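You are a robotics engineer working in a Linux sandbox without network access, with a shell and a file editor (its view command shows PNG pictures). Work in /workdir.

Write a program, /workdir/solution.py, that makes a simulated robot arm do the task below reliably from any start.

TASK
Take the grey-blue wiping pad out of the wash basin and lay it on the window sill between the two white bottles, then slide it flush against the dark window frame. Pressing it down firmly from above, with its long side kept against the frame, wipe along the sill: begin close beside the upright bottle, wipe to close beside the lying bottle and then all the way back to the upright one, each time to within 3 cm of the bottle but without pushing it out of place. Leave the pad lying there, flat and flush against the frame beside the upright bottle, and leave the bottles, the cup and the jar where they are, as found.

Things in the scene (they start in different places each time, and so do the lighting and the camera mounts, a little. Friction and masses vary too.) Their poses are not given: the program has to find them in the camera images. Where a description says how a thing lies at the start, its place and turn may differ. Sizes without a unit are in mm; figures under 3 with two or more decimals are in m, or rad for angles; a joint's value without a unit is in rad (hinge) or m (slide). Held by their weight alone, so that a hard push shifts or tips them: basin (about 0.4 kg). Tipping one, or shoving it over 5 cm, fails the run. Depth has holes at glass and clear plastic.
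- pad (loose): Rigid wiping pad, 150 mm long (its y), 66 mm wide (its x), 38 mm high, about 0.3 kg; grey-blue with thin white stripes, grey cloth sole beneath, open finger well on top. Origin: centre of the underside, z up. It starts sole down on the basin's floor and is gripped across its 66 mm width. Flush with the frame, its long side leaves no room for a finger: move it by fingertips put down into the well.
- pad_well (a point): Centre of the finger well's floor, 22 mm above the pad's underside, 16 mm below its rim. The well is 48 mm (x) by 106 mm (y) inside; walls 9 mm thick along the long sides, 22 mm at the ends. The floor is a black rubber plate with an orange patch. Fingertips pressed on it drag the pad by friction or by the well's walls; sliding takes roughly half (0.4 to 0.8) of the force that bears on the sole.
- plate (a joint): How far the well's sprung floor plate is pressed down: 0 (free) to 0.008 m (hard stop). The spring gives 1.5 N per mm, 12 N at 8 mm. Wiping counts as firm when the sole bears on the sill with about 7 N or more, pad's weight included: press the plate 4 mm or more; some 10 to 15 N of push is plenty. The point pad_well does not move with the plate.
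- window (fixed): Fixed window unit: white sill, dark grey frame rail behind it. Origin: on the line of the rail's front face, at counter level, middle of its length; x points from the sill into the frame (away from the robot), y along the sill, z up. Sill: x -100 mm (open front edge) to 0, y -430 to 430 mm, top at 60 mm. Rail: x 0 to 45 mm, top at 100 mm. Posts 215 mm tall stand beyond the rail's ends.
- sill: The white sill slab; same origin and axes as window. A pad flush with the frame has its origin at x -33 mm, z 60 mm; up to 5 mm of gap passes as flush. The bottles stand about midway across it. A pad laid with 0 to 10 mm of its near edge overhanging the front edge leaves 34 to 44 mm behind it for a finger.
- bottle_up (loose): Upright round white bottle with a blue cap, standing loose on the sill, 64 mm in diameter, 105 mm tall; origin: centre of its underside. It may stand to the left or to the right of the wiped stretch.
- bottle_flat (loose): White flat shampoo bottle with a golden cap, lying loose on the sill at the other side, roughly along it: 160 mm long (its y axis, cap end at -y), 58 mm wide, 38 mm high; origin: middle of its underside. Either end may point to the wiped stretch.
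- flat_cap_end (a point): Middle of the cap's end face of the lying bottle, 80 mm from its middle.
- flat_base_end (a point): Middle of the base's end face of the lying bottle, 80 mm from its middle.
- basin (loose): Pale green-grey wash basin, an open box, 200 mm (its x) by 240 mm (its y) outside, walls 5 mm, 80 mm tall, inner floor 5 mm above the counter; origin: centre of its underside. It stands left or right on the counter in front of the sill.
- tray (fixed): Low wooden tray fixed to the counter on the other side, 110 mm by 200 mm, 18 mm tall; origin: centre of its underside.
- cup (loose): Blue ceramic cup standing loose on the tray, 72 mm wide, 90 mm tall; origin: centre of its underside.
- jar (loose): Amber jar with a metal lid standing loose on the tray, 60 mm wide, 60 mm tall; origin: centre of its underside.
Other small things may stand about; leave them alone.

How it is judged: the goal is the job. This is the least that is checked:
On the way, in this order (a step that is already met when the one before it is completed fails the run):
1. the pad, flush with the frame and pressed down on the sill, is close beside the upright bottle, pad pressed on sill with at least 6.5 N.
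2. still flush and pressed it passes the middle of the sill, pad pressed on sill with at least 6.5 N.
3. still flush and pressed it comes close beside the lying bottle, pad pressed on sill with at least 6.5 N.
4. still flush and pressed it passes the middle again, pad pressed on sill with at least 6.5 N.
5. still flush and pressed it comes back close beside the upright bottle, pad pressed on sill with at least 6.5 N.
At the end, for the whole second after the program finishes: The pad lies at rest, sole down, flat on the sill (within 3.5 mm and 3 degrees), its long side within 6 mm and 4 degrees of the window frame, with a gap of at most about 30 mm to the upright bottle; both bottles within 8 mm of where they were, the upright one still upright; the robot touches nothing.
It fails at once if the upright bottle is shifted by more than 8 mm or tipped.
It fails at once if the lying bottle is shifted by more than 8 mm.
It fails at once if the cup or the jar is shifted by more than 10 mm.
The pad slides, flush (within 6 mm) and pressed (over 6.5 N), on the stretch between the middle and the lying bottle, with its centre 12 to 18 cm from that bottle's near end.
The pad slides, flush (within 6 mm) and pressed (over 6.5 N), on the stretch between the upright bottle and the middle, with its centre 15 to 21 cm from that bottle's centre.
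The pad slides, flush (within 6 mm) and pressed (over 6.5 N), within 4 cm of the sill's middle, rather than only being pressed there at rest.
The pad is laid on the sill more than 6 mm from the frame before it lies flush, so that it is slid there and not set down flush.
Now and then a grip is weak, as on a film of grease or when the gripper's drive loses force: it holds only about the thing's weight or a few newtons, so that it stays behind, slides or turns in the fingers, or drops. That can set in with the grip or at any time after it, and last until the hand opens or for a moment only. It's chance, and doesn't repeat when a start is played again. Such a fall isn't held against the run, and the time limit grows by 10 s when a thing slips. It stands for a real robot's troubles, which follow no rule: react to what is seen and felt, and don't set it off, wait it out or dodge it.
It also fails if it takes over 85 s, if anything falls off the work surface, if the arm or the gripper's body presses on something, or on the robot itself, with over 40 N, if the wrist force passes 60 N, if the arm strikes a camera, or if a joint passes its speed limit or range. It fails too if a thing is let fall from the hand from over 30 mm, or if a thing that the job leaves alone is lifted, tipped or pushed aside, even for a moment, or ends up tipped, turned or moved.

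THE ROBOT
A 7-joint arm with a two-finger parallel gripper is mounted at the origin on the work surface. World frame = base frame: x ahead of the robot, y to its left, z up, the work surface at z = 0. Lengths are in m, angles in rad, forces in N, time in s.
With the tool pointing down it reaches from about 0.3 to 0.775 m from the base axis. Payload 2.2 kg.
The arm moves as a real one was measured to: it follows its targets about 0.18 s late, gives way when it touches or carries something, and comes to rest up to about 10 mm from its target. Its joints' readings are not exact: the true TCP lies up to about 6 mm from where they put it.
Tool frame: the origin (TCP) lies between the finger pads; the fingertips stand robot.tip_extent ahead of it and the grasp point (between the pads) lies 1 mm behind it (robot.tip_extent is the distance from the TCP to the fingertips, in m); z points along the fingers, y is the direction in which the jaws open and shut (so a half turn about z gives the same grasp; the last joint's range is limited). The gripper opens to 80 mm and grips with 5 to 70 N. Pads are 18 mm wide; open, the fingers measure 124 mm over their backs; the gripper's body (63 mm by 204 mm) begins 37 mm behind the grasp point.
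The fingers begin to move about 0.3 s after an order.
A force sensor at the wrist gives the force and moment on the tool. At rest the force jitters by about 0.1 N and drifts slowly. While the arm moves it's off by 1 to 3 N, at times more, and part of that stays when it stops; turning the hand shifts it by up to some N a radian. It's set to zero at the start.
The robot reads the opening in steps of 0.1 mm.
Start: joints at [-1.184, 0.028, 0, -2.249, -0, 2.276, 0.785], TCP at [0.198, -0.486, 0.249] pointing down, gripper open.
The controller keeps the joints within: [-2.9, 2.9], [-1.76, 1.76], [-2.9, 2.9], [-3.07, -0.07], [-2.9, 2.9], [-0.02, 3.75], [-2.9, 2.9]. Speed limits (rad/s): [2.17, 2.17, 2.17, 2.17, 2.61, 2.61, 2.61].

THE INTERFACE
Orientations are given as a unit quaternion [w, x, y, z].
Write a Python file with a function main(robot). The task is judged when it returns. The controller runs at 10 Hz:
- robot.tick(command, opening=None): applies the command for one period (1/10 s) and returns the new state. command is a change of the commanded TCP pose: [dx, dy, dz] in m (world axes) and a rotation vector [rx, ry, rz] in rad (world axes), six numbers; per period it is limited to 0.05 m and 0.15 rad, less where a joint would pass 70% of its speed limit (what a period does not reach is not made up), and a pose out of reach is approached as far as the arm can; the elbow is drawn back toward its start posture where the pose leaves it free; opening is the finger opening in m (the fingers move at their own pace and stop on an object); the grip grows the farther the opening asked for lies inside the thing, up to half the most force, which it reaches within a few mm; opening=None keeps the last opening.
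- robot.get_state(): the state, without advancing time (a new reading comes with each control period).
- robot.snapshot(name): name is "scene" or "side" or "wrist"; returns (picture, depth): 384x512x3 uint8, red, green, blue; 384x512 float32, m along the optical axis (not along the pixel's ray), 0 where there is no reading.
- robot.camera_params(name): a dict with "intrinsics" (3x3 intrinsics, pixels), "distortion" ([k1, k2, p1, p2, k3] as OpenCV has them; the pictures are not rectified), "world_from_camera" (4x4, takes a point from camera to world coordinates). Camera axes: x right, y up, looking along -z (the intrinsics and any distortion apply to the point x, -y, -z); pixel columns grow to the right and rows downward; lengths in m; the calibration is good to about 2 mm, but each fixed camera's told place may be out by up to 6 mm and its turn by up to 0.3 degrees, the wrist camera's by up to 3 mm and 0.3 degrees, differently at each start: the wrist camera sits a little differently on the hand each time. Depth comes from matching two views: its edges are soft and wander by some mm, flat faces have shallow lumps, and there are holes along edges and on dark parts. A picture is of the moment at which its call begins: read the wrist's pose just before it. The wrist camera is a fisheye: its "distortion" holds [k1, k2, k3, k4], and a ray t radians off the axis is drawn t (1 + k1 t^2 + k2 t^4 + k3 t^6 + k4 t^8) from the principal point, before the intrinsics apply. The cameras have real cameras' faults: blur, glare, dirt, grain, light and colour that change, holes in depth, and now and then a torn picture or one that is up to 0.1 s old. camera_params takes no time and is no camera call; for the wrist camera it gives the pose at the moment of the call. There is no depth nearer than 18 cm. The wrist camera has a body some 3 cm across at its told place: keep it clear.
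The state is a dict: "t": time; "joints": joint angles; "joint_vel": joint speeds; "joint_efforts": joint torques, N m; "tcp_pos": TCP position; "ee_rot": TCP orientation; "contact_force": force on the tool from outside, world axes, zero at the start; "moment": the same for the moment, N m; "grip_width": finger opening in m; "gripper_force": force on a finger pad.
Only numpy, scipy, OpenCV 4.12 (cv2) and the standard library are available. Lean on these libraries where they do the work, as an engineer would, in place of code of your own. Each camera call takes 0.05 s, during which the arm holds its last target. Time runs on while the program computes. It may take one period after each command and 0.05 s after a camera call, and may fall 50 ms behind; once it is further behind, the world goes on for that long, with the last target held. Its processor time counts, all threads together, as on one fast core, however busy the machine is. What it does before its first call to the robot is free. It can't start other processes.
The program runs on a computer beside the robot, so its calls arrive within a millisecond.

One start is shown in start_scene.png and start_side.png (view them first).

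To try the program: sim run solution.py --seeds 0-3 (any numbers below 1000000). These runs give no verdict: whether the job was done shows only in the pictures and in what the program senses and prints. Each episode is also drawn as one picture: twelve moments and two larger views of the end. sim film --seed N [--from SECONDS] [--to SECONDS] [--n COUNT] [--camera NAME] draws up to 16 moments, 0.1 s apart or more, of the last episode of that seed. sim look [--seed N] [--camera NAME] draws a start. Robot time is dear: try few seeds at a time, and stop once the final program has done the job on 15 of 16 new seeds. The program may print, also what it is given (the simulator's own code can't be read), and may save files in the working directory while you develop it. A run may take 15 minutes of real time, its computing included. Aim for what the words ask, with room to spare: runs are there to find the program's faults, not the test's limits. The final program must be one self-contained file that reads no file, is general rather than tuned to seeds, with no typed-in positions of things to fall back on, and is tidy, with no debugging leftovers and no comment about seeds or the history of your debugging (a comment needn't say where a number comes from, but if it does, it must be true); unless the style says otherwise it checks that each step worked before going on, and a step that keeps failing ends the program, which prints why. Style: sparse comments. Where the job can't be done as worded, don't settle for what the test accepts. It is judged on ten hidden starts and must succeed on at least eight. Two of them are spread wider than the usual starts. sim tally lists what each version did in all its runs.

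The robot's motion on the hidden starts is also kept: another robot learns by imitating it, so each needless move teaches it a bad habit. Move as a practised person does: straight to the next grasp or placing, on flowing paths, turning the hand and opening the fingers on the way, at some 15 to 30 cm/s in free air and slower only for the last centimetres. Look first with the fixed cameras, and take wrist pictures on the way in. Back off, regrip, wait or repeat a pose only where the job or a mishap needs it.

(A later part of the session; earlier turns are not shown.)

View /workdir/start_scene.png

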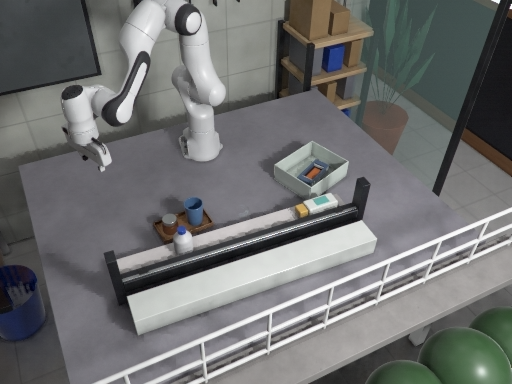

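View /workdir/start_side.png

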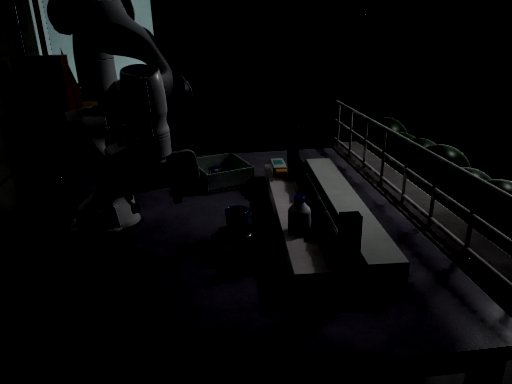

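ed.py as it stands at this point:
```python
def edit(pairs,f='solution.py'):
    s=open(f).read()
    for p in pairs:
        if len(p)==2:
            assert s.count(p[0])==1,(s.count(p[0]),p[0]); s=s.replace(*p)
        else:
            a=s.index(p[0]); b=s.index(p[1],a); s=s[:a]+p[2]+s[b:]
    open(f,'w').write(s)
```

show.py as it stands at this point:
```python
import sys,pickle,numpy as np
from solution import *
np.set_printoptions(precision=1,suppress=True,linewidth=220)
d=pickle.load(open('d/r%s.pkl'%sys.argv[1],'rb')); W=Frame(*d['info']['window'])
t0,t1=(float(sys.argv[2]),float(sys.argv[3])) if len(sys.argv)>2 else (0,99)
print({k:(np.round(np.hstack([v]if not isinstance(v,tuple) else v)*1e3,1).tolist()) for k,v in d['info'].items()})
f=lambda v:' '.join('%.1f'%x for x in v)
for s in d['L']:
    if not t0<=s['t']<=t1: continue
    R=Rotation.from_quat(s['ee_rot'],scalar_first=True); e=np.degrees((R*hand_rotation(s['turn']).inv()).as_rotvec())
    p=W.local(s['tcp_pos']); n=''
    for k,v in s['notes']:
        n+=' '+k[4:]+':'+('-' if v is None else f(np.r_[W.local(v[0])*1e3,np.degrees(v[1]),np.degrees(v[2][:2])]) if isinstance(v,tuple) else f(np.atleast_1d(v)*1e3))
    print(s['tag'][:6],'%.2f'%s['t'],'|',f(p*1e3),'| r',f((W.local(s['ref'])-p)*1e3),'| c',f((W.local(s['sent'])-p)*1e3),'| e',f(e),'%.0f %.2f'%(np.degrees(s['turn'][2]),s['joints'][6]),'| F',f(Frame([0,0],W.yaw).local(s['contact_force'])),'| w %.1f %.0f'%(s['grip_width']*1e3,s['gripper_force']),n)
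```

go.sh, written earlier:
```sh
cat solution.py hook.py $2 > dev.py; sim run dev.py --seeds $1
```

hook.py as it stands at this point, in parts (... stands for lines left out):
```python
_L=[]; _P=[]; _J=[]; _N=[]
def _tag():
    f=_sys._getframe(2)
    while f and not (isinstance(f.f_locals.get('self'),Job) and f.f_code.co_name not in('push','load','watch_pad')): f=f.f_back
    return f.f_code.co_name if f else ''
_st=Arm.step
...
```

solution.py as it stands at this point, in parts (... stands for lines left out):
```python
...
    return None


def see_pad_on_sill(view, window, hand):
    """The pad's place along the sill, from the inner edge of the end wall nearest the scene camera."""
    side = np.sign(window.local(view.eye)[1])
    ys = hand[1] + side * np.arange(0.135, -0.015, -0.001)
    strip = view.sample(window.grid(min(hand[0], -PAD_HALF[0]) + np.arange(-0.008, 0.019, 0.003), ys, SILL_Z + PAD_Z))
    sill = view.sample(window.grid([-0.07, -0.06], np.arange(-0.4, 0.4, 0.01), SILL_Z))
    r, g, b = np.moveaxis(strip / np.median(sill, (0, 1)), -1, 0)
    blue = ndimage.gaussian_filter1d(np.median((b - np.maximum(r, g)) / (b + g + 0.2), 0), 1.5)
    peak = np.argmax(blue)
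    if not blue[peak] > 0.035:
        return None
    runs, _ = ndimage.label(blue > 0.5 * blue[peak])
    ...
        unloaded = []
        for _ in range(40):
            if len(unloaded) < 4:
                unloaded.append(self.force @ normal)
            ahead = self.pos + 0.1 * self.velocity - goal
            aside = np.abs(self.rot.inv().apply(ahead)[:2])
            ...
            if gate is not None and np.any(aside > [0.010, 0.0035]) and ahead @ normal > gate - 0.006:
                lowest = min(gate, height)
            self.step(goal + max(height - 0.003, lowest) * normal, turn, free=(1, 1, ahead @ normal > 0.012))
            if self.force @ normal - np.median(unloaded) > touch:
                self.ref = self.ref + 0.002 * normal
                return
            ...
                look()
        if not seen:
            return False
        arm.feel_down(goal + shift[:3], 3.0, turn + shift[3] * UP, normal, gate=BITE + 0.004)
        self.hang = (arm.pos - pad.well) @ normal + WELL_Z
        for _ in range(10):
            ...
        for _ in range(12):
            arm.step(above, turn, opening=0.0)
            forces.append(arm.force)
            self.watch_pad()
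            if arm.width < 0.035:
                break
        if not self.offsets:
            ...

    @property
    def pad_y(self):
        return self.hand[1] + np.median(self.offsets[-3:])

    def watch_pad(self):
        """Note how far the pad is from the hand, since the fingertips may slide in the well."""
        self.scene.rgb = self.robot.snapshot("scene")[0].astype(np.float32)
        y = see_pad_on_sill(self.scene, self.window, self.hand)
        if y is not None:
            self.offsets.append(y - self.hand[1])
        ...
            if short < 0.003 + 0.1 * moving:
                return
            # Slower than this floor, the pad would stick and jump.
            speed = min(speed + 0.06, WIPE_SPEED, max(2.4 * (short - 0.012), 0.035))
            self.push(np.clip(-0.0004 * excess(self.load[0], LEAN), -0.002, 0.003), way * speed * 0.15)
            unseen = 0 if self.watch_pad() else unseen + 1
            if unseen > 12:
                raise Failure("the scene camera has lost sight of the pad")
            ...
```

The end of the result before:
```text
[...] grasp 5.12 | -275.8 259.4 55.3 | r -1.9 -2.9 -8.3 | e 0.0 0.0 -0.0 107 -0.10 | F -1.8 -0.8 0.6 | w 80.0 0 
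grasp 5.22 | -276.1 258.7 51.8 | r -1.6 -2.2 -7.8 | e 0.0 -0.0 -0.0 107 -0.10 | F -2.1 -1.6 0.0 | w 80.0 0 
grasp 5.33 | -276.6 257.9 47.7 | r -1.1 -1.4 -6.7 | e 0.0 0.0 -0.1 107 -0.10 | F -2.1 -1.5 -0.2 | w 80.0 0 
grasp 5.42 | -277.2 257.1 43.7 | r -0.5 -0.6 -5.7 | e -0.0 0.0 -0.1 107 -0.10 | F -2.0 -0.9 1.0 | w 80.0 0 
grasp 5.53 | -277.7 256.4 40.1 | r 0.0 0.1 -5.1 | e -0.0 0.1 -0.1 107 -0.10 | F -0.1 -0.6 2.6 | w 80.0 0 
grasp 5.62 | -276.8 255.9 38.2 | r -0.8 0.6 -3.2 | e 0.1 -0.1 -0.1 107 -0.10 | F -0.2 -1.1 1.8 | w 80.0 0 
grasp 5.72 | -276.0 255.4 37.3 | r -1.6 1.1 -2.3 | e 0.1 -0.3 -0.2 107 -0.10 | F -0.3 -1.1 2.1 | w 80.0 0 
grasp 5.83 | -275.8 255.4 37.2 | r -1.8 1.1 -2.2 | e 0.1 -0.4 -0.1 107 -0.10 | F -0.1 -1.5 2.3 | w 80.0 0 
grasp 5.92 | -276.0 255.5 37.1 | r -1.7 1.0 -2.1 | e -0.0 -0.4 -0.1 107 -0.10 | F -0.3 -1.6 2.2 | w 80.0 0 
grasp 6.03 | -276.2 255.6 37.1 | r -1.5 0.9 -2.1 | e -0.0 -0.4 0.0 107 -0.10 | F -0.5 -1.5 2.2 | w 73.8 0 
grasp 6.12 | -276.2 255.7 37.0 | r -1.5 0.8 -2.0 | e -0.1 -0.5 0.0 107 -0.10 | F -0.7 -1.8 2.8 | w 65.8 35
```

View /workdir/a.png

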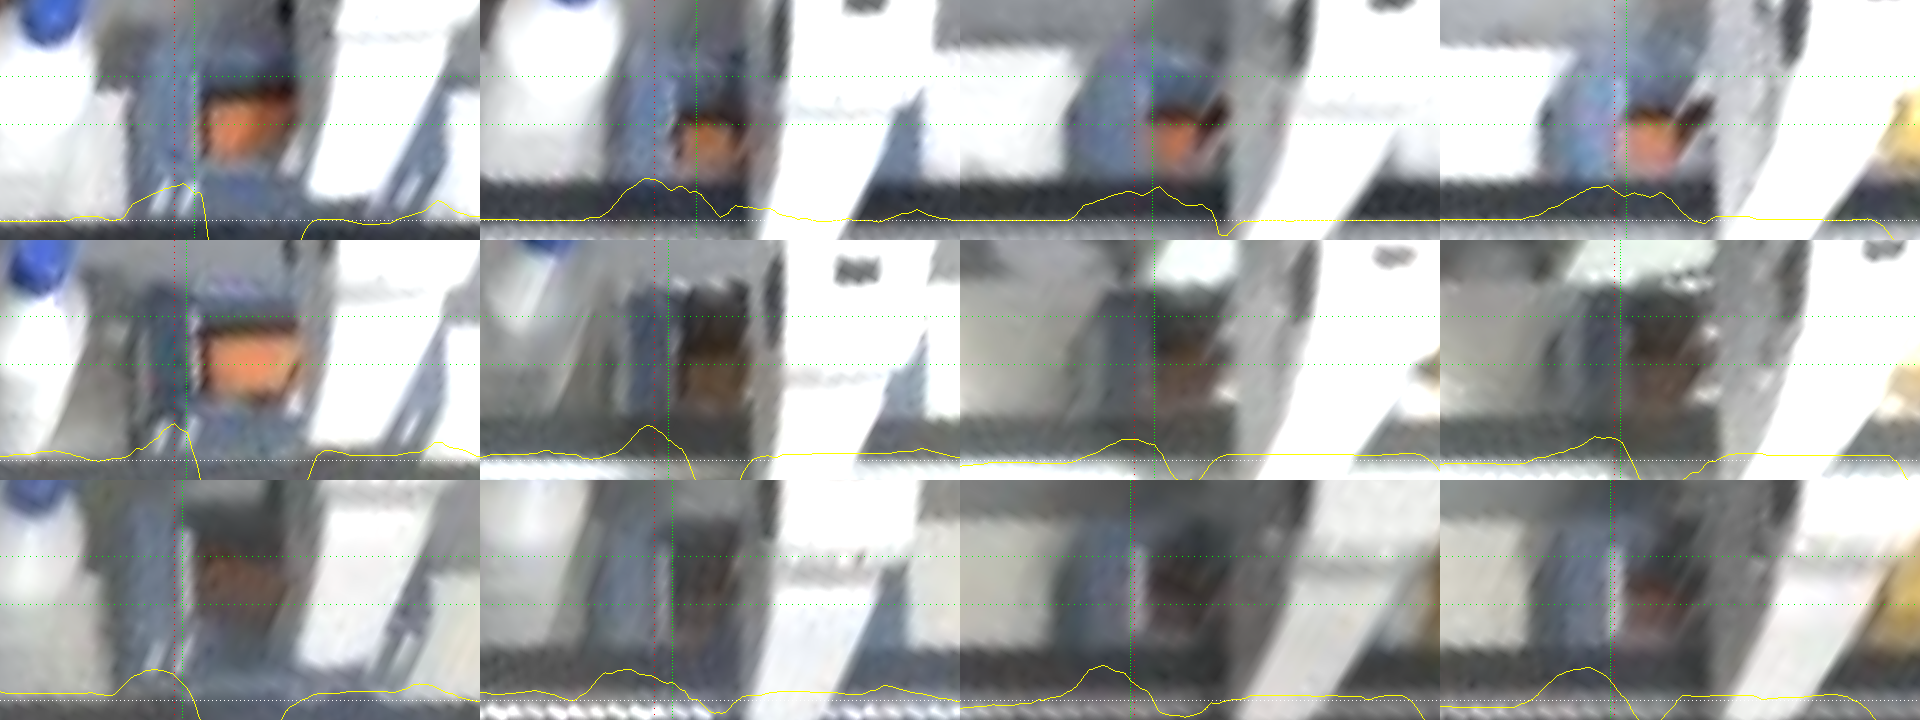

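```bash
cd /workdir; python3 - <<'E'
from ed import edit
edit([
("def see_pad_on_sill(view, window, hand):","def see_pad_on_sill(view, window, x, hand_y):"),
("ys = hand[1] + side","ys = hand_y + side"),
("min(hand[0], -PAD_HALF[0]) + np.arange(-0.008, 0.019, 0.003)","x + np.arange(-0.012, 0.022, 0.003)"),
("np.median((b - np.maximum(r, g)) / (b + g + 0.2), 0)","np.percentile((b - np.maximum(r, g)) / (b + g + 0.2), 30, 0)"),
("blue[peak] > 0.035","blue[peak] > 0.025"),
("def watch_pad(self):","def watch_pad(self, x):"),
("self.window, self.hand)","self.window, x, self.hand[1])"),
("            self.watch_pad()\n","            self.watch_pad(self.window.local(pad.well)[0])\n"),
("if self.watch_pad() else","if self.watch_pad(-PAD_HALF[0]) else"),
("self.offsets[-3:]","self.offsets[-5:]"),
("max(2.4 * (short - 0.012), 0.035)","max(2.1 * (short - 0.022), 0.035)"),
("unloaded.append(self.force @ normal)","unloaded.append(self.force)"),
("if self.force @ normal - np.median(unloaded) > touch:","if np.linalg.norm(self.force - np.median(unloaded, 0)) > touch:"),
("arm.feel_down(goal + shift[:3], 3.0,","arm.feel_down(goal + shift[:3], 2.7,"),
])
E
cat > t9.py <<'E'
import sys,pickle,glob
from solution import *
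for f in glob.glob('d/r*.pkl'):
    d=pickle.load(open(f,'rb')); W=Frame(*d['info']['window']); P=d['P']
    V=View(P[0][2],cv2.imdecode(P[0][3],1),np.median([p[4].astype(np.float32) for p in P[:3]],0)); V.level()
    o=[]
    for p in P[3:]:
        if p[0]!='scene': continue
        h=W.local(p[1]['tcp_pos']); V.rgb=cv2.imdecode(p[3],1).astype(np.float32)
        e=see_pad_on_sill(V,W,h[0] if h[2]>.1 else -.033,h[1]); o.append('--' if e is None else '%d'%round((e-h[1])*1e3))
    print(f[3:-4],' '.join(o))
E
python3 t9.py
cat > drop.py <<'E'

_n=[0]
_tick=Arm.step
def _dstep(s,ref=None,turn=None,opening=None,free=(1,1,1)):
    if _n[0] or s.state['gripper_force']>20: _n[0]+=1
    if _n[0]==_K: opening=0.069; print('DROP order at',s.now)
    if _n[0]==_K+1: opening=0.05
    _tick(s,ref,turn,opening,free)
Arm.step=_dstep
E
sed -i "s/not in('push'/not in('_dstep','push'/" hook.py
for p in "30 1" "31 7" "32 9" "33 11"; do set -- $p; (cat after.py summ.py drop.py; echo "_K=$2") > x.py; bash go.sh $1 x.py| grep -v "peaks\|File\|\^\|1 run"; done
```

```text
7017 -6 -6 -8 -9 -7 -9 -7 -6 -5 -5 -6 -4 -3 -6 -2 -3 -4 -1 10 10 10 10 12 12 11 11 10 12 9 11 10 7 7 8 7 -4 -25 -23 -24 -23 -23
1786 6 6 6 7 8 5 5 5 5 7 3 1 3 4 3 2 3 5 -3 -1 0 0 -1 2 4 -1 6 2 0 0 4 2 2 2 6 8 5
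1134 -7 -8 -8 -6 -7 -5 -6 -5 -12 -4 -1 -4 -4 -6 -5 -4 -7 -3 -5 -3 -3 -2 -3 -4 -3 -4 -5 -3 -7 -5 -5 -7 -7 -9 -3 -1 -9 -5 -5 -2 -6
15 5 7 8 8 7 6 5 4 4 5 3 3 0 3 1 0 0 -1 -2 -3 -2 -2 -1 1 1 1 0 1 1 0 3 2 3 3 5 6
5575 -3 -3 -6 -5 -5 2 1 1 1 1 0 -2 -1 -1 0 0 1 1 1 0 1 1 0 1 1 2 2 1 0 -1 1 0 0 1 2 -4 -1
2628 
5978 3 4 2 2 4 5 5 3 3 5 4 2 4 7 7 3 5 5 8 7 6 5 6 6 7 9 7 7 5 5 5 5 3 4 5
588 5 6 4 2 2 8 7 6 3 -1 -- 8 9 0 0 -1 -4 -3 -3 -2 -4 -3 0 -2 -4 -2 -2 -1 5 1 7 8 1 6 8
8780 -12 -12 -11 -10 -10 -12 -11 -9 -8 -8 -7 -8 -9 -8 -8 -7 -8 -4 -5 -7 -6 -6 -5 -5 -5 -6 -8 -8 -9 -5 -6 -7 -5 -7 -8 -10 -10 -8 -11 -8 -9 -11 -8 -11 -11 -12 -11
5803 0 -1 -2 -4 -3 -3 -1 -1 -2 -3 -3 -3 -4 -6 -4 -6 -5 -5 -6 -8 -8 -8 -6 -8 -7 -6 -6 -6 -5 -6 -5 -6 -3 -4 -4 -5 -4 -3 -3 -5 -3 -1 -3
3720 -3 -7 -9 -9 -10 -7 -6 -6 -7 -5 -2 -4 -2 -2 -2 -4 -4 -2 -1 -2 -1 -2 -1 -1 -3 -1 -2 2 -2 -2 -2 -3 -2 -3 -2 -7 -7 -6 -6 -7 -7
8003 8 8 8 9 9 9 7 6 6 5 5 4 5 3 4 4 2 2 1 2 2 1 0 1 1 0 2 1 3 1 2 2 2 3 3 4 4 5 5 4 5 5 5 4 6 5 6
9471 1 0 1 -3 -2 1 0 6 1 1 2 1 2 2 -2 1 3 3 1 -2 2 -3 -4 -3
2778 -8 -8 -8 -8 -7 -9 -8 -8 -5 -7 -7 -7 -6 -4 -5 -4 -6 -5 -4 -5 -2 -2 -4 -3 -4 -2 -5 -5 -8 -6 -8 -8 -9 -7 -10
3638 2 0 1 -2 1 1 0 3 1 0 0 1 2 0 1 4 2 2 5 2 4 3 5 4 3 4 4 0 3 1 1 -1 1 -2
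3283 -4 -5 -6 -6 -5 -2 -3 -2 -2 -4 0 -2 2 0 2 3 3 5 6 4 3 2 4 1 3 1 0 -1 -1 1 -1 -2 2 -3
6876 -11 -12 -13 -13 -13 -13 -12 -11 -13 -13 -9 -9 -10 -6 -7 -8 -6 -6 -6 -5 -9 -6 -6 -5 -7 -9 -9 -9 -9 -11 -12 -12 -12 -12 -11
5892 -4 -5 -7 -7 -6 -3 -1 -1 1 3 2 -1 2 2 2 2 5 3 3 5 5 5 4 1 5 2 -1 1 -3 4 2 1 2
8178 -2 -6 -9 -9 -8 -8 -8 -8 -3 -2 -5 -1 -6 -2 -2 -1 -1 -1 -4 -1 -2 -3 -2 -5 1 -3 -4 -1 -4 -4 -3 -6 -1 -4
4208 -13 -10 -9 -10 -10 -8 -11 -8 -8 -6 -9 -9 -7 -7 -6 -7 -6 -6 -6 -5 -7 -5 -7 -7 -7 -6 -7 -8 -11 -9 -10 -11 -10 -13
2265 3 4 2 3 2 2 3 2 3 4 0 0 -1 0 -2 -1 -1 -2 -4 -3 1 -4 -5 -4 -4 0 0 0 3 1 0 -3 1 2 1 2 3 3 4 3 4
1633 -9 -9 -9 -9 -9 -6 -6 -5 -3 -6 -5 -1 -4 -4 -2 -4 -3 -2 -1 -3 0 -1 0 1 -2 -2 -1 -3 -5 -1 -5 -5 -5 -6 -9 -6 -5
seed 30: ran (27.73 s, 0.13 s of it while the program computed)
  printed:
    DROP order at 5.5833
    The pad is not on the sill; gripping it again.
    STROKE z 9.8..19.5 lean 1.1..15.3 drag 4.7 xback 0.5 zrange 1.1 miss 0/42 q7 0.79
      grip min 0 hang 38.5 {'grasp': 7.2, 'carry': 4.4, 'searc': 1.0, 'relea': 1.0, 'enter': 1.8, 'make_': 1.1, 'strok': 6.0, 'leave': 1.0}
    REST [[1.0, 2.2, 5.0], [-1.0, 2.2, 10.0]]
    CHECK t=24.6 gap 12.2  to frame 0.9  yaw -2.4  cap-scene dy -12.2 edge dx -1.5
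    d/r8441.pkl
seed 30 drawn, picture: /workdir/pics/film_38_30.png
seed 31: ran (26.45 s, 0.15 s of it while the program computed)
  printed:
    DROP order at 4.9
    The pad is not on the sill; gripping it again.
    STROKE z 9.1..19.3 lean 0.1..14.9 drag 5.4 xback 0.4 zrange 1.0 miss 0/36 q7 2.65
      grip min 0 hang 36.7 {'grasp': 6.2, 'carry': 4.8, 'searc': 1.3, 'relea': 1.0, 'enter': 1.6, 'make_': 1.4, 'strok': 5.1, 'leave': 0.9}
    REST [[-1.0, 3.1, -3.0], [1.0, 4.5, -6.0]]
    CHECK t=23.2 gap 8.1  to frame 1.1  yaw -1.9  cap-scene dy -1.8 edge dx 6.0
    d/r5847.pkl
seed 31 drawn, picture: /workdir/pics/film_39_31.png
seed 32: ran (26.43 s, 0.13 s of it while the program computed)
  printed:
    DROP order at 6.4833
    The pad is not on the sill; gripping it again.
    STROKE z 10.9..19.1 lean 1.8..15.6 drag 6.3 xback 0.3 zrange 0.8 miss 0/30 q7 2.87
      grip min 0 hang 36.0 {'grasp': 7.7, 'carry': 4.3, 'searc': 1.2, 'relea': 1.0, 'enter': 1.8, 'make_': 1.1, 'strok': 4.4, 'leave': 0.9}
    REST [[-1.0, 4.5, -2.0], [1.0, 2.6, -6.0]]
    CHECK t=23.2 gap 6.4  to frame 0.4  yaw -1.9  cap-scene dy -3.4 edge dx 7.0
    d/r8145.pkl
seed 32 drawn, picture: /workdir/pics/film_40_32.png
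seed 33: stopped at 20.53 s: the program stopped with an error, or used up its computing time (20.53 s, 0.13 s of it while the program computed)
  printed:
    Traceback (most recent call last):
    AttributeError: 'NoneType' object has no attribute 'well'
    The pad is not on the sill; gripping it again.
    DROP order at 8.5333
    The pad is not on the sill; gripping it again.
    The pad is not on the sill; gripping it again.
    The pad is not on the sill; gripping it again.
    Stopped: the pad could not be brought to the sill
      grip min 0 hang 56.9 {'grasp': 10.1, 'searc': 4.9, 'carry': 0.9}
    REST []
    d/r5616.pkl
seed 33 drawn, picture: /workdir/pics/film_41_33.png
```

View /workdir/pics/film_41_33.png

```bash
cd /workdir; python3 show.py 5616 1.8 17.5 | cut -d'|' -f1,2,3,5,6,7; for n in 8441 5847 8145; do python3 show.py $n | grep loose|cut -d'|' -f1,7; done
```

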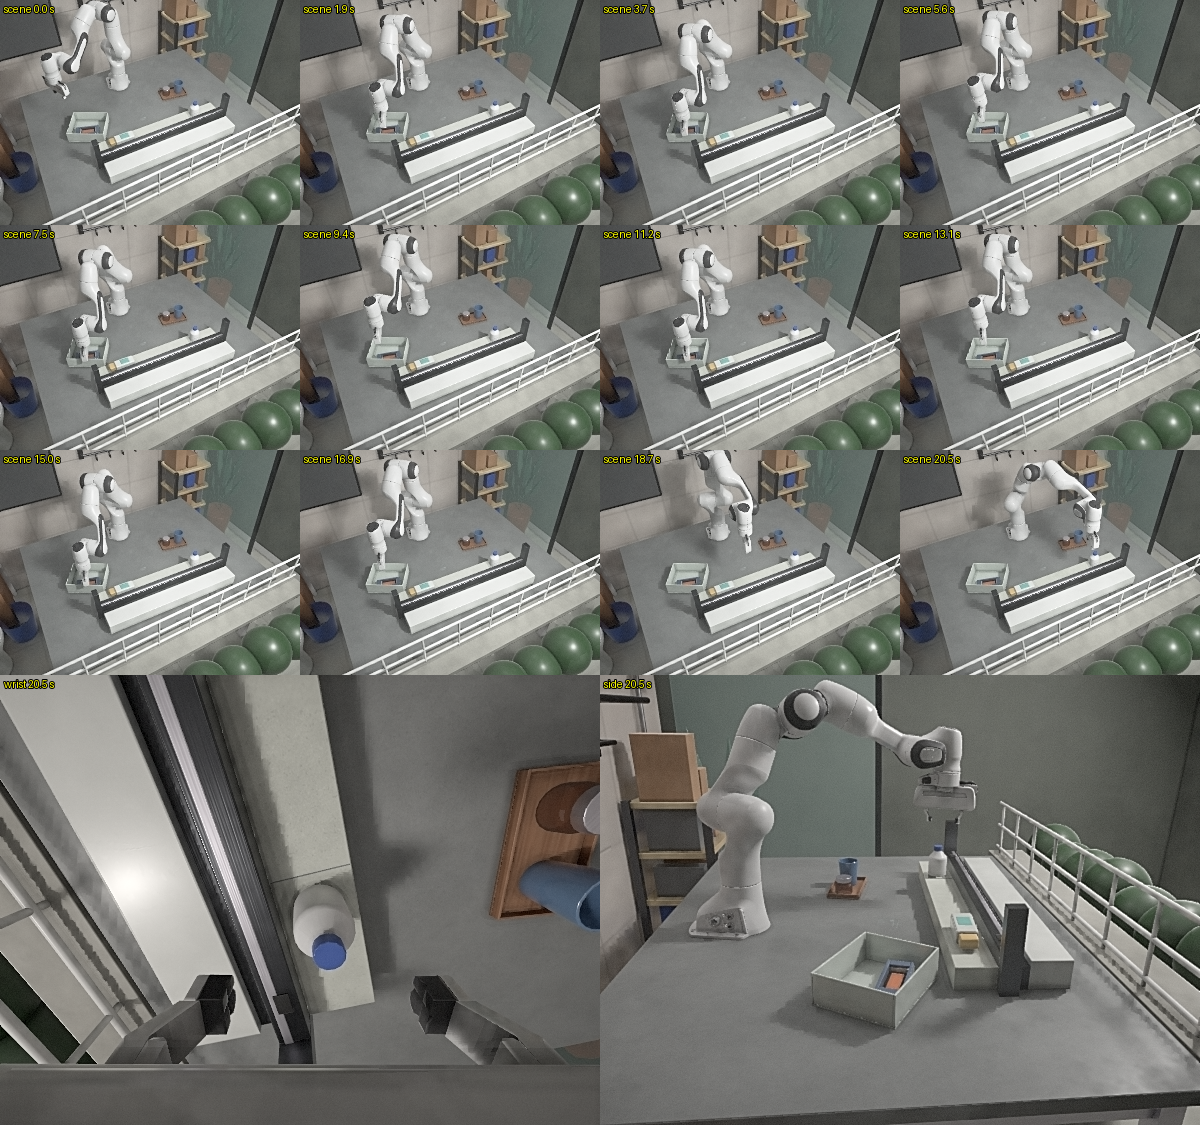

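```text
{'tip': [8.0], 'window': [661.8, 24.3, -45.0], 'side': [1000.0], 'home_y': [144.6], 'far_y': [-96.2], 'sill_yaw': [-1615.8], 'hang': [56.9]}
grasp 1.88 | -264.9 -435.5 127.1 | r 6.5 -4.3 -38.1 | e 0.3 -0.1 -0.2 -111 1.95 | F 1.4 0.4 -1.4 | w 80.0 0  patch:-258.3 -437.3 27.0 -21.3 0.0 0.0
grasp 2.03 | -262.3 -437.4 97.5 | r 3.9 -1.4 -25.4 | e 0.4 0.0 -0.8 -111 1.97 | F 0.4 -0.3 -1.4 | w 80.0 0  patch:-258.1 -436.4 27.0 -21.4 0.0 0.0
grasp 2.18 | -260.8 -439.0 75.0 | r 2.5 1.2 -10.0 | e 0.5 0.1 -0.9 -111 1.97 | F 0.8 -0.0 -0.8 | w 80.0 0  patch:-258.5 -437.2 27.0 -22.1 0.0 0.0
grasp 2.33 | -258.9 -439.5 63.5 | r 0.7 2.2 -1.5 | e 0.4 0.1 -0.7 -111 1.98 | F 0.9 0.1 -0.6 | w 80.0 0 
grasp 2.43 | -257.6 -439.5 61.1 | r -0.7 2.2 -2.1 | e 0.3 0.1 -0.6 -111 1.98 | F 1.1 -0.0 -0.4 | w 80.0 0 
grasp 2.53 | -256.6 -439.3 60.7 | r -1.6 2.1 -4.7 | e 0.2 0.1 -0.5 -111 1.98 | F 0.9 0.1 0.2 | w 80.0 0 
grasp 2.63 | -256.0 -439.2 60.3 | r -2.2 2.0 -7.3 | e 0.1 0.0 -0.4 -111 1.98 | F 0.6 0.2 0.4 | w 80.0 0 
grasp 2.73 | -255.7 -439.5 59.5 | r -2.5 2.3 -9.5 | e -0.1 -0.0 -0.4 -111 1.98 | F -0.9 2.0 4.3 | w 80.0 2 
grasp 2.83 | -255.4 -439.9 59.3 | r -2.9 2.7 -7.3 | e -0.3 -0.1 -0.4 -111 1.98 | F -0.9 1.8 4.8 | w 79.9 2 
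grasp 2.93 | -255.2 -440.1 59.3 | r -3.0 2.9 -7.3 | e -0.3 -0.1 -0.3 -111 1.98 | F -0.9 2.0 4.5 | w 79.9 2 
grasp 3.03 | -255.3 -440.1 59.2 | r -3.0 2.9 -7.2 | e -0.4 -0.1 -0.3 -111 1.98 | F -1.2 1.9 4.8 | w 79.9 2 
grasp 3.13 | -255.9 -439.6 57.6 | r -2.4 2.4 -5.6 | e -0.3 0.1 -0.3 -111 1.98 | F 0.1 -0.3 -0.2 | w 73.8 0 
grasp 3.23 | -256.9 -438.7 54.4 | r -1.4 1.5 -2.4 | e -0.1 0.2 -0.3 -111 1.98 | F 0.9 -0.1 -0.1 | w 64.3 0 
grasp 3.33 | -256.2 -438.9 53.6 | r -2.1 1.7 -1.6 | e -0.2 0.1 -0.3 -111 1.98 | F 0.9 0.3 -0.2 | w 54.4 0 
grasp 3.43 | -256.0 -438.8 53.5 | r -2.3 1.6 -1.5 | e -0.2 0.1 -0.3 -111 1.98 | F 1.6 -0.0 0.8 | w 50.5 0 
grasp 3.53 | -256.0 -438.8 53.5 | r -2.3 1.6 -1.5 | e -0.3 0.1 -0.2 -111 1.98 | F 1.5 -0.1 0.7 | w 50.0 0 
grasp 3.63 | -256.0 -438.8 53.5 | r -2.3 1.6 -1.5 | e -0.3 0.1 -0.2 -111 1.98 | F 1.6 -0.1 0.8 | w 50.0 0 
grasp 3.73 | -256.0 -438.8 53.5 | r -2.3 1.6 -1.5 | e -0.3 0.1 -0.2 -111 1.98 | F 1.6 0.0 0.8 | w 50.0 1 
search 3.83 | -256.0 -438.8 53.5 | r -2.3 1.6 -1.5 | e -0.3 0.1 -0.2 -111 1.98 | F 1.7 -0.1 1.0 | w 50.0 1 
search 3.93 | -256.0 -438.9 53.5 | r -0.0 0.0 3.3 | e -0.3 0.1 -0.2 -111 1.98 | F 1.5 0.3 0.9 | w 50.0 1 
search 4.03 | -255.9 -438.9 53.6 | r -0.1 0.1 12.9 | e -0.3 0.1 -0.2 -111 1.98 | F 0.9 0.3 -0.1 | w 50.0 0 
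search 4.13 | -255.2 -439.8 54.7 | r -0.8 1.0 28.1 | e -0.4 0.1 -0.2 -111 1.98 | F 0.9 0.2 -0.6 | w 56.2 0 
search 4.23 | -254.1 -441.4 60.5 | r -1.9 2.5 45.0 | e -0.5 0.0 -0.2 -111 1.98 | F 0.7 0.1 -2.1 | w 65.7 0 
search 4.33 | -253.1 -443.4 75.2 | r -2.9 4.6 55.5 | e -0.6 0.2 -0.3 -111 1.98 | F 0.9 0.0 -0.6 | w 75.7 0 
search 4.43 | -252.4 -445.7 99.4 | r -3.6 6.9 52.6 | e -0.8 0.3 -0.4 -111 1.98 | F 0.7 -0.1 -1.3 | w 79.5 0 
search 4.53 | -252.6 -447.0 129.0 | r -3.4 8.2 40.4 | e -0.9 0.4 -0.4 -111 1.97 | F 0.6 0.9 0.7 | w 79.9 0 
search 4.63 | -253.4 -446.5 157.6 | r -2.6 7.7 25.3 | e -0.9 0.3 -0.5 -111 1.96 | F 0.3 0.5 2.4 | w 80.0 0 
search 4.73 | -254.4 -444.5 180.2 | r -1.6 5.7 12.3 | e -0.9 0.2 -0.4 -111 1.96 | F 0.1 0.7 -0.1 | w 80.0 0 
search 4.83 | -255.1 -442.1 194.5 | r -0.9 3.3 3.6 | e -0.7 0.2 -0.3 -111 1.95 | F 1.0 1.0 1.6 | w 80.0 0 
search 4.93 | -255.5 -440.2 200.8 | r -0.5 1.4 -0.8 | e -0.5 0.1 -0.2 -111 1.95 | F 0.7 0.5 0.8 | w 80.0 0 
search 5.03 | -255.6 -439.2 201.5 | r -0.4 0.3 -1.5 | e -0.3 0.2 -0.1 -111 1.94 | F 1.1 0.1 0.1 | w 80.0 0  loose_pad:-259.4 -440.5 28.7 -21.7 0.0 0.0
grasp 5.18 | -256.3 -438.0 200.2 | r -0.8 -1.4 -3.1 | e -0.1 0.2 0.0 -111 1.94 | F 0.8 0.4 -0.3 | w 80.0 0  patch:-259.8 -440.2 28.7 -21.6 0.0 0.0
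grasp 5.33 | -257.5 -436.7 198.4 | r -1.3 -3.2 -18.3 | e 0.2 0.3 0.1 -111 1.94 | F 1.3 0.1 0.6 | w 80.0 0  patch:-259.6 -440.1 28.7 -21.8 0.0 0.0
grasp 5.48 | -259.2 -434.7 189.9 | r -0.3 -5.5 -41.4 | e 0.5 0.5 0.4 -112 1.93 | F 1.0 -0.0 1.2 | w 80.0 0  patch:-259.8 -440.1 28.7 -21.9 0.0 0.0
grasp 5.63 | -260.0 -434.2 166.2 | r 0.2 -6.0 -51.6 | e 0.6 0.4 0.5 -112 1.93 | F -0.5 0.2 0.7 | w 80.0 0  patch:-259.4 -439.4 28.7 -21.9 0.0 0.0
grasp 5.78 | -260.6 -434.9 130.5 | r 1.0 -5.2 -41.2 | e 0.7 0.2 0.4 -112 1.93 | F 1.0 0.5 -0.0 | w 80.0 0  patch:-259.3 -438.6 28.7 -21.7 0.0 0.0
grasp 5.93 | -262.0 -435.2 95.7 | r 2.6 -4.4 -22.8 | e 0.8 0.1 0.2 -112 1.93 | F 0.8 0.2 -0.8 | w 80.0 0  patch:-258.9 -437.6 28.7 -21.7 0.0 0.0
grasp 6.08 | -263.9 -434.5 71.9 | r 4.5 -4.4 -5.2 | e 0.9 0.0 -0.1 -112 1.93 | F 0.1 0.1 -1.0 | w 80.0 0  patch:-258.8 -436.6 28.7 -21.9 0.0 0.0
grasp 6.23 | -264.3 -434.3 62.7 | r 5.5 -3.4 1.0 | e 0.8 -0.1 -0.2 -112 1.93 | F 0.7 0.3 -1.0 | w 80.0 0 
grasp 6.33 | -263.5 -434.8 62.4 | r 4.6 -2.9 -1.7 | e 0.7 -0.3 -0.1 -112 1.93 | F 0.1 0.4 -0.2 | w 80.0 0 
grasp 6.43 | -261.8 -435.7 63.6 | r 2.9 -2.0 -5.9 | e 0.5 -0.4 -0.1 -112 1.93 | F 0.5 -0.0 -0.2 | w 80.0 0 
grasp 6.53 | -260.4 -436.3 63.9 | r 1.5 -1.3 -9.2 | e 0.4 -0.4 0.0 -112 1.93 | F 0.9 0.4 0.3 | w 80.0 0 
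grasp 6.63 | -259.6 -436.6 62.2 | r 0.7 -1.0 -10.5 | e 0.3 -0.4 0.1 -112 1.93 | F 1.0 0.4 0.1 | w 80.0 0 
grasp 6.73 | -259.3 -436.6 58.5 | r 0.5 -1.0 -9.8 | e 0.3 -0.4 0.1 -112 1.93 | F 0.9 0.5 0.1 | w 80.0 0 
grasp 6.83 | -259.3 -436.7 53.6 | r 0.5 -1.0 -7.9 | e 0.3 -0.3 0.1 -112 1.93 | F 0.7 0.3 -0.4 | w 80.0 0 
grasp 6.93 | -259.4 -436.8 48.7 | r 0.5 -0.8 -6.0 | e 0.3 -0.2 0.1 -112 1.93 | F 0.8 0.3 -0.6 | w 80.0 0 
grasp 7.03 | -259.3 -437.2 44.4 | r 0.4 -0.5 -4.7 | e 0.2 -0.2 0.1 -112 1.93 | F -5.2 5.8 17.1 | w 80.0 0 
grasp 7.13 | -257.8 -438.6 44.1 | r -1.0 0.9 -2.4 | e -0.1 -0.4 0.2 -112 1.93 | F -0.2 0.9 2.9 | w 80.0 0 
grasp 7.23 | -257.7 -438.7 44.1 | r -1.1 1.1 -2.4 | e -0.1 -0.4 0.2 -112 1.93 | F -1.1 1.6 3.8 | w 80.0 1 
grasp 7.33 | -257.7 -438.8 44.1 | r -1.1 1.1 -2.4 | e -0.1 -0.4 0.2 -112 1.93 | F -1.2 1.3 3.5 | w 80.0 1 
grasp 7.43 | -257.5 -439.0 44.2 | r -1.3 1.4 -2.5 | e -0.2 -0.3 0.2 -112 1.93 | F 0.1 0.3 1.5 | w 73.8 0 
grasp 7.53 | -257.3 -439.3 44.2 | r -1.5 1.6 -2.5 | e -0.2 -0.3 0.2 -112 1.93 | F -0.6 1.0 3.2 | w 65.7 35 
carry 7.63 | -257.3 -439.4 44.2 | r 0.1 -0.2 3.3 | e -0.2 -0.3 0.2 -112 1.93 | F -0.0 0.7 0.6 | w 65.7 35 
carry 7.73 | -256.9 -439.8 44.3 | r -0.3 0.3 12.9 | e -0.3 -0.3 0.2 -112 1.93 | F 0.8 0.3 -2.5 | w 65.7 35 
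carry 7.83 | -256.5 -440.4 45.1 | r -0.7 0.9 28.3 | e -0.1 -0.2 0.2 -112 1.93 | F 0.7 0.4 -3.6 | w 65.7 35 
carry 7.93 | -255.3 -441.9 49.2 | r -2.0 2.5 46.4 | e 0.0 0.0 0.2 -112 1.93 | F 0.4 0.5 -4.1 | w 65.7 35 
carry 8.03 | -253.6 -443.8 61.5 | r -3.7 4.6 54.7 | e 0.1 0.2 0.2 -112 1.93 | F 0.6 0.6 -5.3 | w 65.7 35 
carry 8.13 | -251.8 -445.7 83.0 | r -4.0 9.4 49.5 | e 0.0 0.2 0.0 -112 1.93 | F 0.3 0.0 -4.9 | w 65.7 35 
carry 8.23 | -249.7 -446.5 109.2 | r -2.6 17.1 34.6 | e -0.1 0.2 -0.1 -111 1.93 | F 0.4 -0.1 -3.3 | w 65.7 35 
carry 8.33 | -246.9 -444.3 133.5 | r 0.2 26.3 17.0 | e -0.3 0.1 -0.0 -111 1.93 | F 0.7 -0.2 -0.5 | w 65.8 24 
carry 8.43 | -243.2 -437.0 151.2 | r 5.2 36.1 1.4 | e -0.4 0.0 0.1 -111 1.94 | F 1.5 -0.2 1.6 | w 59.1 0 
search 8.53 | -238.0 -422.8 160.6 | r -0.1 21.9 -7.9 | e -0.5 -0.1 0.5 -111 1.95 | F 0.9 1.8 0.3 | w 51.1 0 
search 8.63 | -234.4 -407.8 162.0 | r 1.4 -1.5 11.1 | e -0.2 0.0 0.8 -111 1.97 | F 1.9 1.6 -1.4 | w 50.1 0 
search 8.73 | -233.2 -402.2 164.2 | r -2.3 -13.0 16.1 | e -0.1 0.2 0.8 -111 1.98 | F 1.6 0.7 -1.0 | w 50.0 0 
search 8.83 | -235.3 -403.6 171.0 | r -5.5 -24.1 16.9 | e -0.1 0.2 0.6 -111 1.98 | F 0.7 1.6 -0.5 | w 56.2 0 
search 8.93 | -239.6 -411.0 181.4 | r -6.2 -28.5 11.8 | e -0.3 0.3 -0.3 -111 1.98 | F 1.4 2.0 -0.4 | w 65.5 0 
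search 9.03 | -245.3 -423.4 192.1 | r -4.1 -24.7 4.9 | e -0.5 0.2 -1.3 -111 1.98 | F 1.2 0.1 -0.3 | w 62.4 0 
search 9.13 | -251.2 -436.7 199.6 | r -0.5 -16.6 -0.4 | e -0.7 0.2 -1.7 -111 1.96 | F 0.8 -0.5 0.5 | w 53.4 0 
search 9.23 | -256.1 -446.4 204.3 | r 3.7 -8.7 -4.3 | e -0.7 0.3 -1.7 -111 1.94 | F -0.2 -0.4 -0.1 | w 50.4 0 
search 9.33 | -258.5 -451.4 206.5 | r 6.0 -3.9 -6.5 | e -0.7 0.3 -1.4 -111 1.93 | F 0.1 -0.6 -0.1 | w 50.0 0 
search 9.43 | -258.0 -452.8 206.3 | r 5.6 -2.5 -6.3 | e -0.7 0.3 -1.0 -111 1.92 | F 1.3 -0.0 0.3 | w 50.0 0  loose_pad:-244.5 -434.6 28.5 -17.5 0.0 0.0
grasp 9.58 | -256.6 -453.8 203.0 | r 5.3 1.6 -3.6 | e -0.4 0.4 -0.6 -110 1.91 | F 0.8 -0.1 0.4 | w 50.0 0  patch:-244.5 -434.6 28.5 -17.6 0.0 0.0
grasp 9.73 | -254.7 -452.8 199.6 | r 7.2 10.4 -11.5 | e -0.1 0.5 -0.9 -110 1.91 | F 0.0 -0.4 -0.1 | w 50.0 0  patch:-244.5 -434.2 28.5 -17.4 0.0 0.0
grasp 9.88 | -250.6 -447.0 193.1 | r 5.5 10.8 -34.0 | e 0.4 0.7 -1.9 -108 1.90 | F -0.1 0.5 1.2 | w 56.2 0  patch:-242.7 -430.6 28.5 -17.3 0.0 0.0
grasp 10.03 | -243.3 -441.7 175.3 | r -1.1 7.3 -52.2 | e 0.5 0.6 -1.5 -107 1.90 | F 0.9 -0.5 0.9 | w 70.7 0  patch:-243.3 -434.6 28.5 -16.8 0.0 0.0
grasp 10.18 | -239.8 -438.1 141.7 | r -3.9 3.9 -46.3 | e 0.6 0.4 -0.5 -107 1.89 | F 0.8 1.3 -1.2 | w 79.5 0  patch:-244.5 -432.3 28.5 -17.5 0.0 0.0
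grasp 10.33 | -240.5 -436.3 104.6 | r -3.0 3.4 -28.2 | e 0.7 0.4 -0.1 -107 1.88 | F 0.3 0.8 -2.5 | w 79.9 0  patch:-244.6 -431.4 28.5 -17.7 0.0 0.0
grasp 10.48 | -237.7 -437.8 88.6 | r -6.5 5.3 -22.1 | e -0.1 -0.6 0.2 -107 1.88 | F -2.7 2.0 12.1 | w 79.9 6  patch:-242.6 -431.4 28.5 -17.1 0.0 0.0
grasp 10.63 | -240.0 -435.4 79.6 | r -4.5 4.0 -16.1 | e 0.1 -0.3 0.3 -107 1.88 | F 0.7 -0.3 0.3 | w 80.0 0 
grasp 10.73 | -242.8 -432.8 68.1 | r -1.8 1.3 -2.6 | e 0.5 -0.0 0.3 -107 1.88 | F 1.8 0.4 -0.8 | w 80.0 0 
grasp 10.83 | -244.5 -431.0 59.3 | r 0.0 -0.4 6.2 | e 0.7 0.1 0.3 -107 1.88 | F -1.2 1.8 4.1 | w 80.0 2 
grasp 10.93 | -243.9 -431.6 58.6 | r -0.6 0.1 6.9 | e 0.4 -0.1 0.3 -107 1.88 | F -1.2 1.5 3.4 | w 79.9 2 
grasp 11.03 | -243.9 -431.5 58.4 | r -0.6 0.0 7.1 | e 0.4 -0.1 0.3 -107 1.88 | F 0.6 0.2 -0.3 | w 73.8 0 
grasp 11.13 | -244.1 -431.2 58.2 | r -0.4 -0.2 7.3 | e 0.4 -0.1 0.3 -107 1.88 | F 0.5 0.4 -0.1 | w 64.3 0 
grasp 11.23 | -244.1 -431.0 58.1 | r -0.4 -0.4 7.4 | e 0.4 -0.1 0.3 -107 1.88 | F 0.6 0.2 0.0 | w 54.4 0 
grasp 11.33 | -243.9 -430.8 58.0 | r -0.6 -0.6 7.5 | e 0.4 -0.1 0.3 -107 1.88 | F 0.6 0.5 -0.3 | w 50.5 0 
grasp 11.43 | -243.6 -430.6 58.0 | r -0.9 -0.8 7.5 | e 0.4 -0.2 0.4 -107 1.88 | F 0.7 0.3 -0.1 | w 50.0 0 
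grasp 11.53 | -243.5 -430.5 57.9 | r -1.0 -1.0 7.6 | e 0.3 -0.2 0.4 -107 1.88 | F 0.6 0.5 -0.2 | w 50.0 0 
grasp 11.63 | -243.5 -430.4 57.9 | r -1.0 -1.0 7.6 | e 0.3 -0.2 0.4 -107 1.88 | F 0.6 0.3 -0.2 | w 50.0 0 
search 11.73 | -243.5 -430.5 57.8 | r -1.0 -1.0 7.7 | e 0.2 -0.2 0.4 -107 1.88 | F 0.5 0.2 -0.1 | w 50.0 0 
search 11.83 | -243.5 -430.5 57.8 | r -0.0 0.0 3.3 | e 0.2 -0.2 0.4 -107 1.88 | F 0.4 0.2 -0.2 | w 50.0 0 
search 11.93 | -243.5 -430.4 57.8 | r -0.1 -0.1 13.1 | e 0.2 -0.1 0.5 -107 1.88 | F 0.5 0.1 -0.1 | w 50.0 0 
search 12.03 | -243.2 -430.4 58.2 | r -0.3 -0.1 28.9 | e 0.1 -0.1 0.5 -107 1.88 | F 0.5 0.6 -1.3 | w 56.2 0 
search 12.13 | -241.7 -431.8 63.3 | r -1.8 1.3 46.5 | e -0.2 -0.4 0.5 -107 1.88 | F 0.8 0.4 -1.3 | w 65.7 0 
search 12.23 | -240.2 -433.6 77.5 | r -3.4 3.0 56.9 | e -0.4 -0.5 0.5 -107 1.88 | F 0.3 0.9 -1.8 | w 75.7 0 
search 12.33 | -239.1 -435.0 101.6 | r -4.4 4.5 53.4 | e -0.5 -0.5 0.5 -107 1.88 | F 0.8 -1.5 -0.2 | w 79.5 0 
search 12.43 | -239.0 -435.5 131.4 | r -4.6 5.0 40.4 | e -0.5 -0.4 0.5 -107 1.88 | F 1.0 -1.2 0.7 | w 79.9 0 
search 12.53 | -240.0 -434.6 160.3 | r -3.5 4.1 24.4 | e -0.5 -0.4 0.4 -107 1.88 | F 1.9 0.5 1.1 | w 80.0 0 
search 12.63 | -241.7 -432.8 182.9 | r -1.8 2.3 10.8 | e -0.6 -0.4 0.3 -107 1.88 | F 0.4 0.5 1.2 | w 80.0 0 
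search 12.73 | -243.3 -431.1 196.7 | r -0.2 0.6 1.7 | e -0.5 -0.3 0.2 -107 1.88 | F 0.0 1.0 0.8 | w 80.0 0 
search 12.83 | -244.5 -429.9 202.1 | r 1.0 -0.6 -2.1 | e -0.4 -0.1 0.2 -107 1.88 | F 1.0 1.0 0.9 | w 80.0 0 
search 12.93 | -245.5 -429.1 201.7 | r 2.0 -1.4 -1.7 | e -0.2 -0.0 0.1 -107 1.88 | F 1.1 0.3 0.1 | w 80.0 0  loose_pad:-240.2 -437.5 28.8 -18.2 0.0 0.0
grasp 13.08 | -247.1 -427.6 199.6 | r 4.5 -4.9 -1.8 | e -0.0 0.2 0.1 -107 1.88 | F 0.7 -0.0 -0.4 | w 80.0 0  patch:-239.4 -437.7 28.8 -18.3 0.0 0.0
grasp 13.23 | -247.5 -427.5 198.5 | r 6.9 -8.3 -17.3 | e 0.0 0.3 0.3 -108 1.88 | F 0.8 0.1 0.2 | w 80.0 0  patch:-239.5 -437.8 28.8 -18.0 0.0 0.0
grasp 13.38 | -248.0 -427.9 190.3 | r 8.3 -9.5 -40.7 | e 0.3 0.5 0.5 -108 1.89 | F 0.4 0.1 0.7 | w 80.0 0  patch:-239.4 -437.4 28.8 -17.7 0.0 0.0
grasp 13.53 | -246.2 -430.4 166.9 | r 6.7 -7.3 -51.5 | e 0.3 0.5 0.3 -108 1.89 | F 0.7 0.1 -0.2 | w 80.0 0  patch:-239.3 -436.9 28.8 -17.8 0.0 0.0
grasp 13.68 | -244.8 -431.9 130.8 | r 5.4 -5.6 -40.8 | e 0.3 0.5 0.1 -108 1.89 | F 0.0 0.3 -0.7 | w 80.0 0  patch:-239.1 -436.0 28.8 -17.9 0.0 0.0
grasp 13.83 | -245.3 -431.3 95.4 | r 5.9 -5.8 -22.1 | e 0.4 0.6 0.0 -108 1.89 | F 1.4 0.5 -1.6 | w 80.0 0  patch:-238.9 -435.1 28.8 -17.9 0.0 0.0
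grasp 13.98 | -244.8 -431.6 72.4 | r 5.6 -4.7 -5.6 | e 0.4 0.5 0.1 -108 1.89 | F 0.7 0.2 -1.2 | w 80.0 0  patch:-238.7 -434.0 28.8 -17.5 0.0 0.0
grasp 14.13 | -242.5 -433.6 63.7 | r 3.6 -1.5 0.1 | e 0.3 0.4 0.1 -108 1.89 | F -0.3 1.7 1.7 | w 80.0 1 
grasp 14.23 | -241.2 -434.8 64.1 | r 2.3 -0.3 1.7 | e 0.2 0.3 0.1 -108 1.89 | F 0.3 1.0 -0.3 | w 80.0 0 
grasp 14.33 | -240.3 -435.6 64.9 | r 1.4 0.4 0.9 | e 0.1 0.2 0.1 -108 1.89 | F -0.2 1.0 -0.3 | w 80.0 0 
grasp 14.43 | -239.8 -436.0 65.3 | r 1.0 0.9 0.5 | e 0.1 0.1 0.1 -108 1.89 | F -0.2 0.9 -0.4 | w 80.0 0 
grasp 14.53 | -239.1 -436.7 66.0 | r 0.2 1.6 -0.2 | e -0.0 0.1 0.0 -108 1.89 | F 0.6 0.1 -0.3 | w 73.8 0 
grasp 14.63 | -238.2 -437.5 66.8 | r -0.7 2.4 -1.0 | e -0.1 -0.0 0.0 -108 1.89 | F 0.8 0.3 -0.4 | w 64.3 0 
grasp 14.73 | -237.9 -437.8 67.2 | r -1.0 2.7 -1.4 | e -0.2 -0.1 0.0 -108 1.89 | F 0.8 0.4 0.0 | w 54.4 0 
grasp 14.83 | -237.8 -437.9 67.2 | r -1.1 2.7 -1.4 | e -0.2 -0.1 0.0 -108 1.89 | F 0.8 0.4 -0.2 | w 50.5 0 
grasp 14.93 | -237.8 -437.9 67.2 | r -1.1 2.7 -1.4 | e -0.2 -0.1 0.0 -108 1.89 | F 0.8 0.3 -0.2 | w 50.0 0 
grasp 15.03 | -237.8 -437.9 67.2 | r -1.1 2.7 -1.4 | e -0.2 -0.1 0.0 -108 1.89 | F 0.7 0.2 -0.1 | w 50.0 0 
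grasp 15.13 | -237.8 -437.9 67.2 | r -1.1 2.7 -1.4 | e -0.2 -0.1 0.0 -108 1.89 | F 0.7 0.3 -0.0 | w 50.0 0 
search 15.23 | -237.8 -437.9 67.3 | r -1.1 2.8 -1.5 | e -0.2 -0.1 0.0 -108 1.89 | F 0.6 0.4 -0.0 | w 50.0 0 
search 15.33 | -237.7 -438.0 67.3 | r -0.1 0.0 3.3 | e -0.2 -0.1 0.0 -108 1.89 | F 0.4 0.6 -0.1 | w 50.0 0 
search 15.43 | -236.9 -438.7 68.1 | r -0.9 0.8 12.2 | e -0.3 -0.2 0.0 -108 1.89 | F 0.5 0.7 -0.7 | w 50.0 0 
search 15.53 | -235.2 -440.3 70.4 | r -2.6 2.4 26.2 | e -0.4 -0.3 0.0 -108 1.89 | F 0.6 0.6 -0.9 | w 56.2 0 
search 15.63 | -233.8 -441.6 77.3 | r -4.0 3.7 42.0 | e -0.4 -0.3 0.0 -108 1.89 | F 0.8 0.7 -1.1 | w 65.7 0 
search 15.73 | -232.9 -442.6 92.2 | r -4.9 4.6 50.2 | e -0.3 -0.2 -0.0 -108 1.89 | F 0.6 -0.4 -2.5 | w 75.7 0 
search 15.83 | -232.2 -443.3 115.3 | r -5.6 5.4 46.4 | e -0.2 -0.1 -0.0 -108 1.89 | F 0.2 1.0 -1.0 | w 79.5 0 
search 15.93 | -232.2 -443.5 142.6 | r -5.6 5.5 34.4 | e -0.3 -0.1 -0.0 -108 1.89 | F 0.8 0.4 -0.7 | w 79.9 0 
search 16.03 | -233.3 -442.6 168.2 | r -4.5 4.7 20.3 | e -0.4 -0.2 -0.0 -108 1.89 | F -0.4 0.8 0.0 | w 80.0 0 
search 16.13 | -234.9 -441.3 187.5 | r -3.0 3.4 8.5 | e -0.4 -0.2 -0.0 -108 1.89 | F -0.6 -0.3 1.7 | w 80.0 0 
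search 16.23 | -236.3 -440.1 198.9 | r -1.6 2.2 0.3 | e -0.4 -0.1 -0.0 -108 1.89 | F 0.5 -0.9 1.3 | w 80.0 0 
search 16.33 | -237.1 -439.3 202.8 | r -0.7 1.5 -2.8 | e -0.3 -0.0 -0.0 -108 1.89 | F 0.6 0.3 0.9 | w 80.0 0 
search 16.43 | -237.8 -438.8 202.2 | r -0.1 0.9 -2.2 | e -0.2 0.1 -0.0 -108 1.89 | F 0.8 -0.2 -0.3 | w 80.0 0  loose_pad:-237.4 -439.1 28.8 -18.4 0.0 0.0
 16.58 | -238.7 -437.8 200.9 | r 0.9 0.0 2.4 | e -0.1 0.2 -0.1 -108 1.89 | F 0.8 0.4 -0.3 | w 80.0 0 
 16.68 | -238.8 -437.7 200.8 | r 0.9 -0.1 12.2 | e -0.0 0.2 -0.1 -108 1.89 | F 1.0 0.3 -0.1 | w 80.0 0 
 16.78 | -239.1 -437.3 201.8 | r 1.3 -0.5 27.5 | e 0.0 0.3 -0.1 -108 1.89 | F 0.8 0.0 -1.2 | w 80.0 0 
 16.88 | -239.9 -436.7 208.3 | r 2.2 -0.8 38.3 | e 0.1 0.3 -0.1 -108 1.89 | F -0.4 0.2 -1.3 | w 80.0 0 
 16.98 | -240.0 -436.6 222.9 | r 3.5 3.4 36.3 | e 0.1 0.3 -0.1 -108 1.89 | F 0.2 -0.7 0.1 | w 80.0 0 
 17.08 | -239.6 -436.0 242.2 | r 5.6 11.6 24.8 | e 0.0 0.2 -0.1 -108 1.89 | F -0.0 -0.1 0.6 | w 80.0 0 
 17.18 | -238.3 -431.9 260.0 | r 8.3 21.7 10.0 | e -0.1 -0.1 -0.1 -108 1.90 | F 0.1 -0.9 1.0 | w 80.0 0 
 17.28 | -234.1 -422.5 272.0 | r 10.0 33.0 -2.0 | e -0.1 -0.2 -0.0 -108 1.91 | F -1.0 -0.9 0.8 | w 80.0 0 
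 17.38 | -225.5 -407.9 277.4 | r 8.9 44.4 -7.4 | e -0.0 -0.3 0.1 -108 1.94 | F 0.6 -1.4 1.7 | w 80.0 0 
 17.48 | -215.4 -386.1 276.1 | r 6.5 49.5 -6.1 | e 0.2 -0.1 0.2 -108 1.98 | F -0.3 -1.2 1.1 | w 80.0 0 
search 7.18 | w 80.0 0  loose_pad:-253.5 181.8 27.7 -32.4 0.0 0.0
search 6.80 | w 80.0 0  loose_pad:-236.9 -217.9 29.2 -3.1 0.0 0.0
search 8.28 | w 80.0 0  loose_pad:-267.5 81.0 30.0 4.8 0.0 0.0
```

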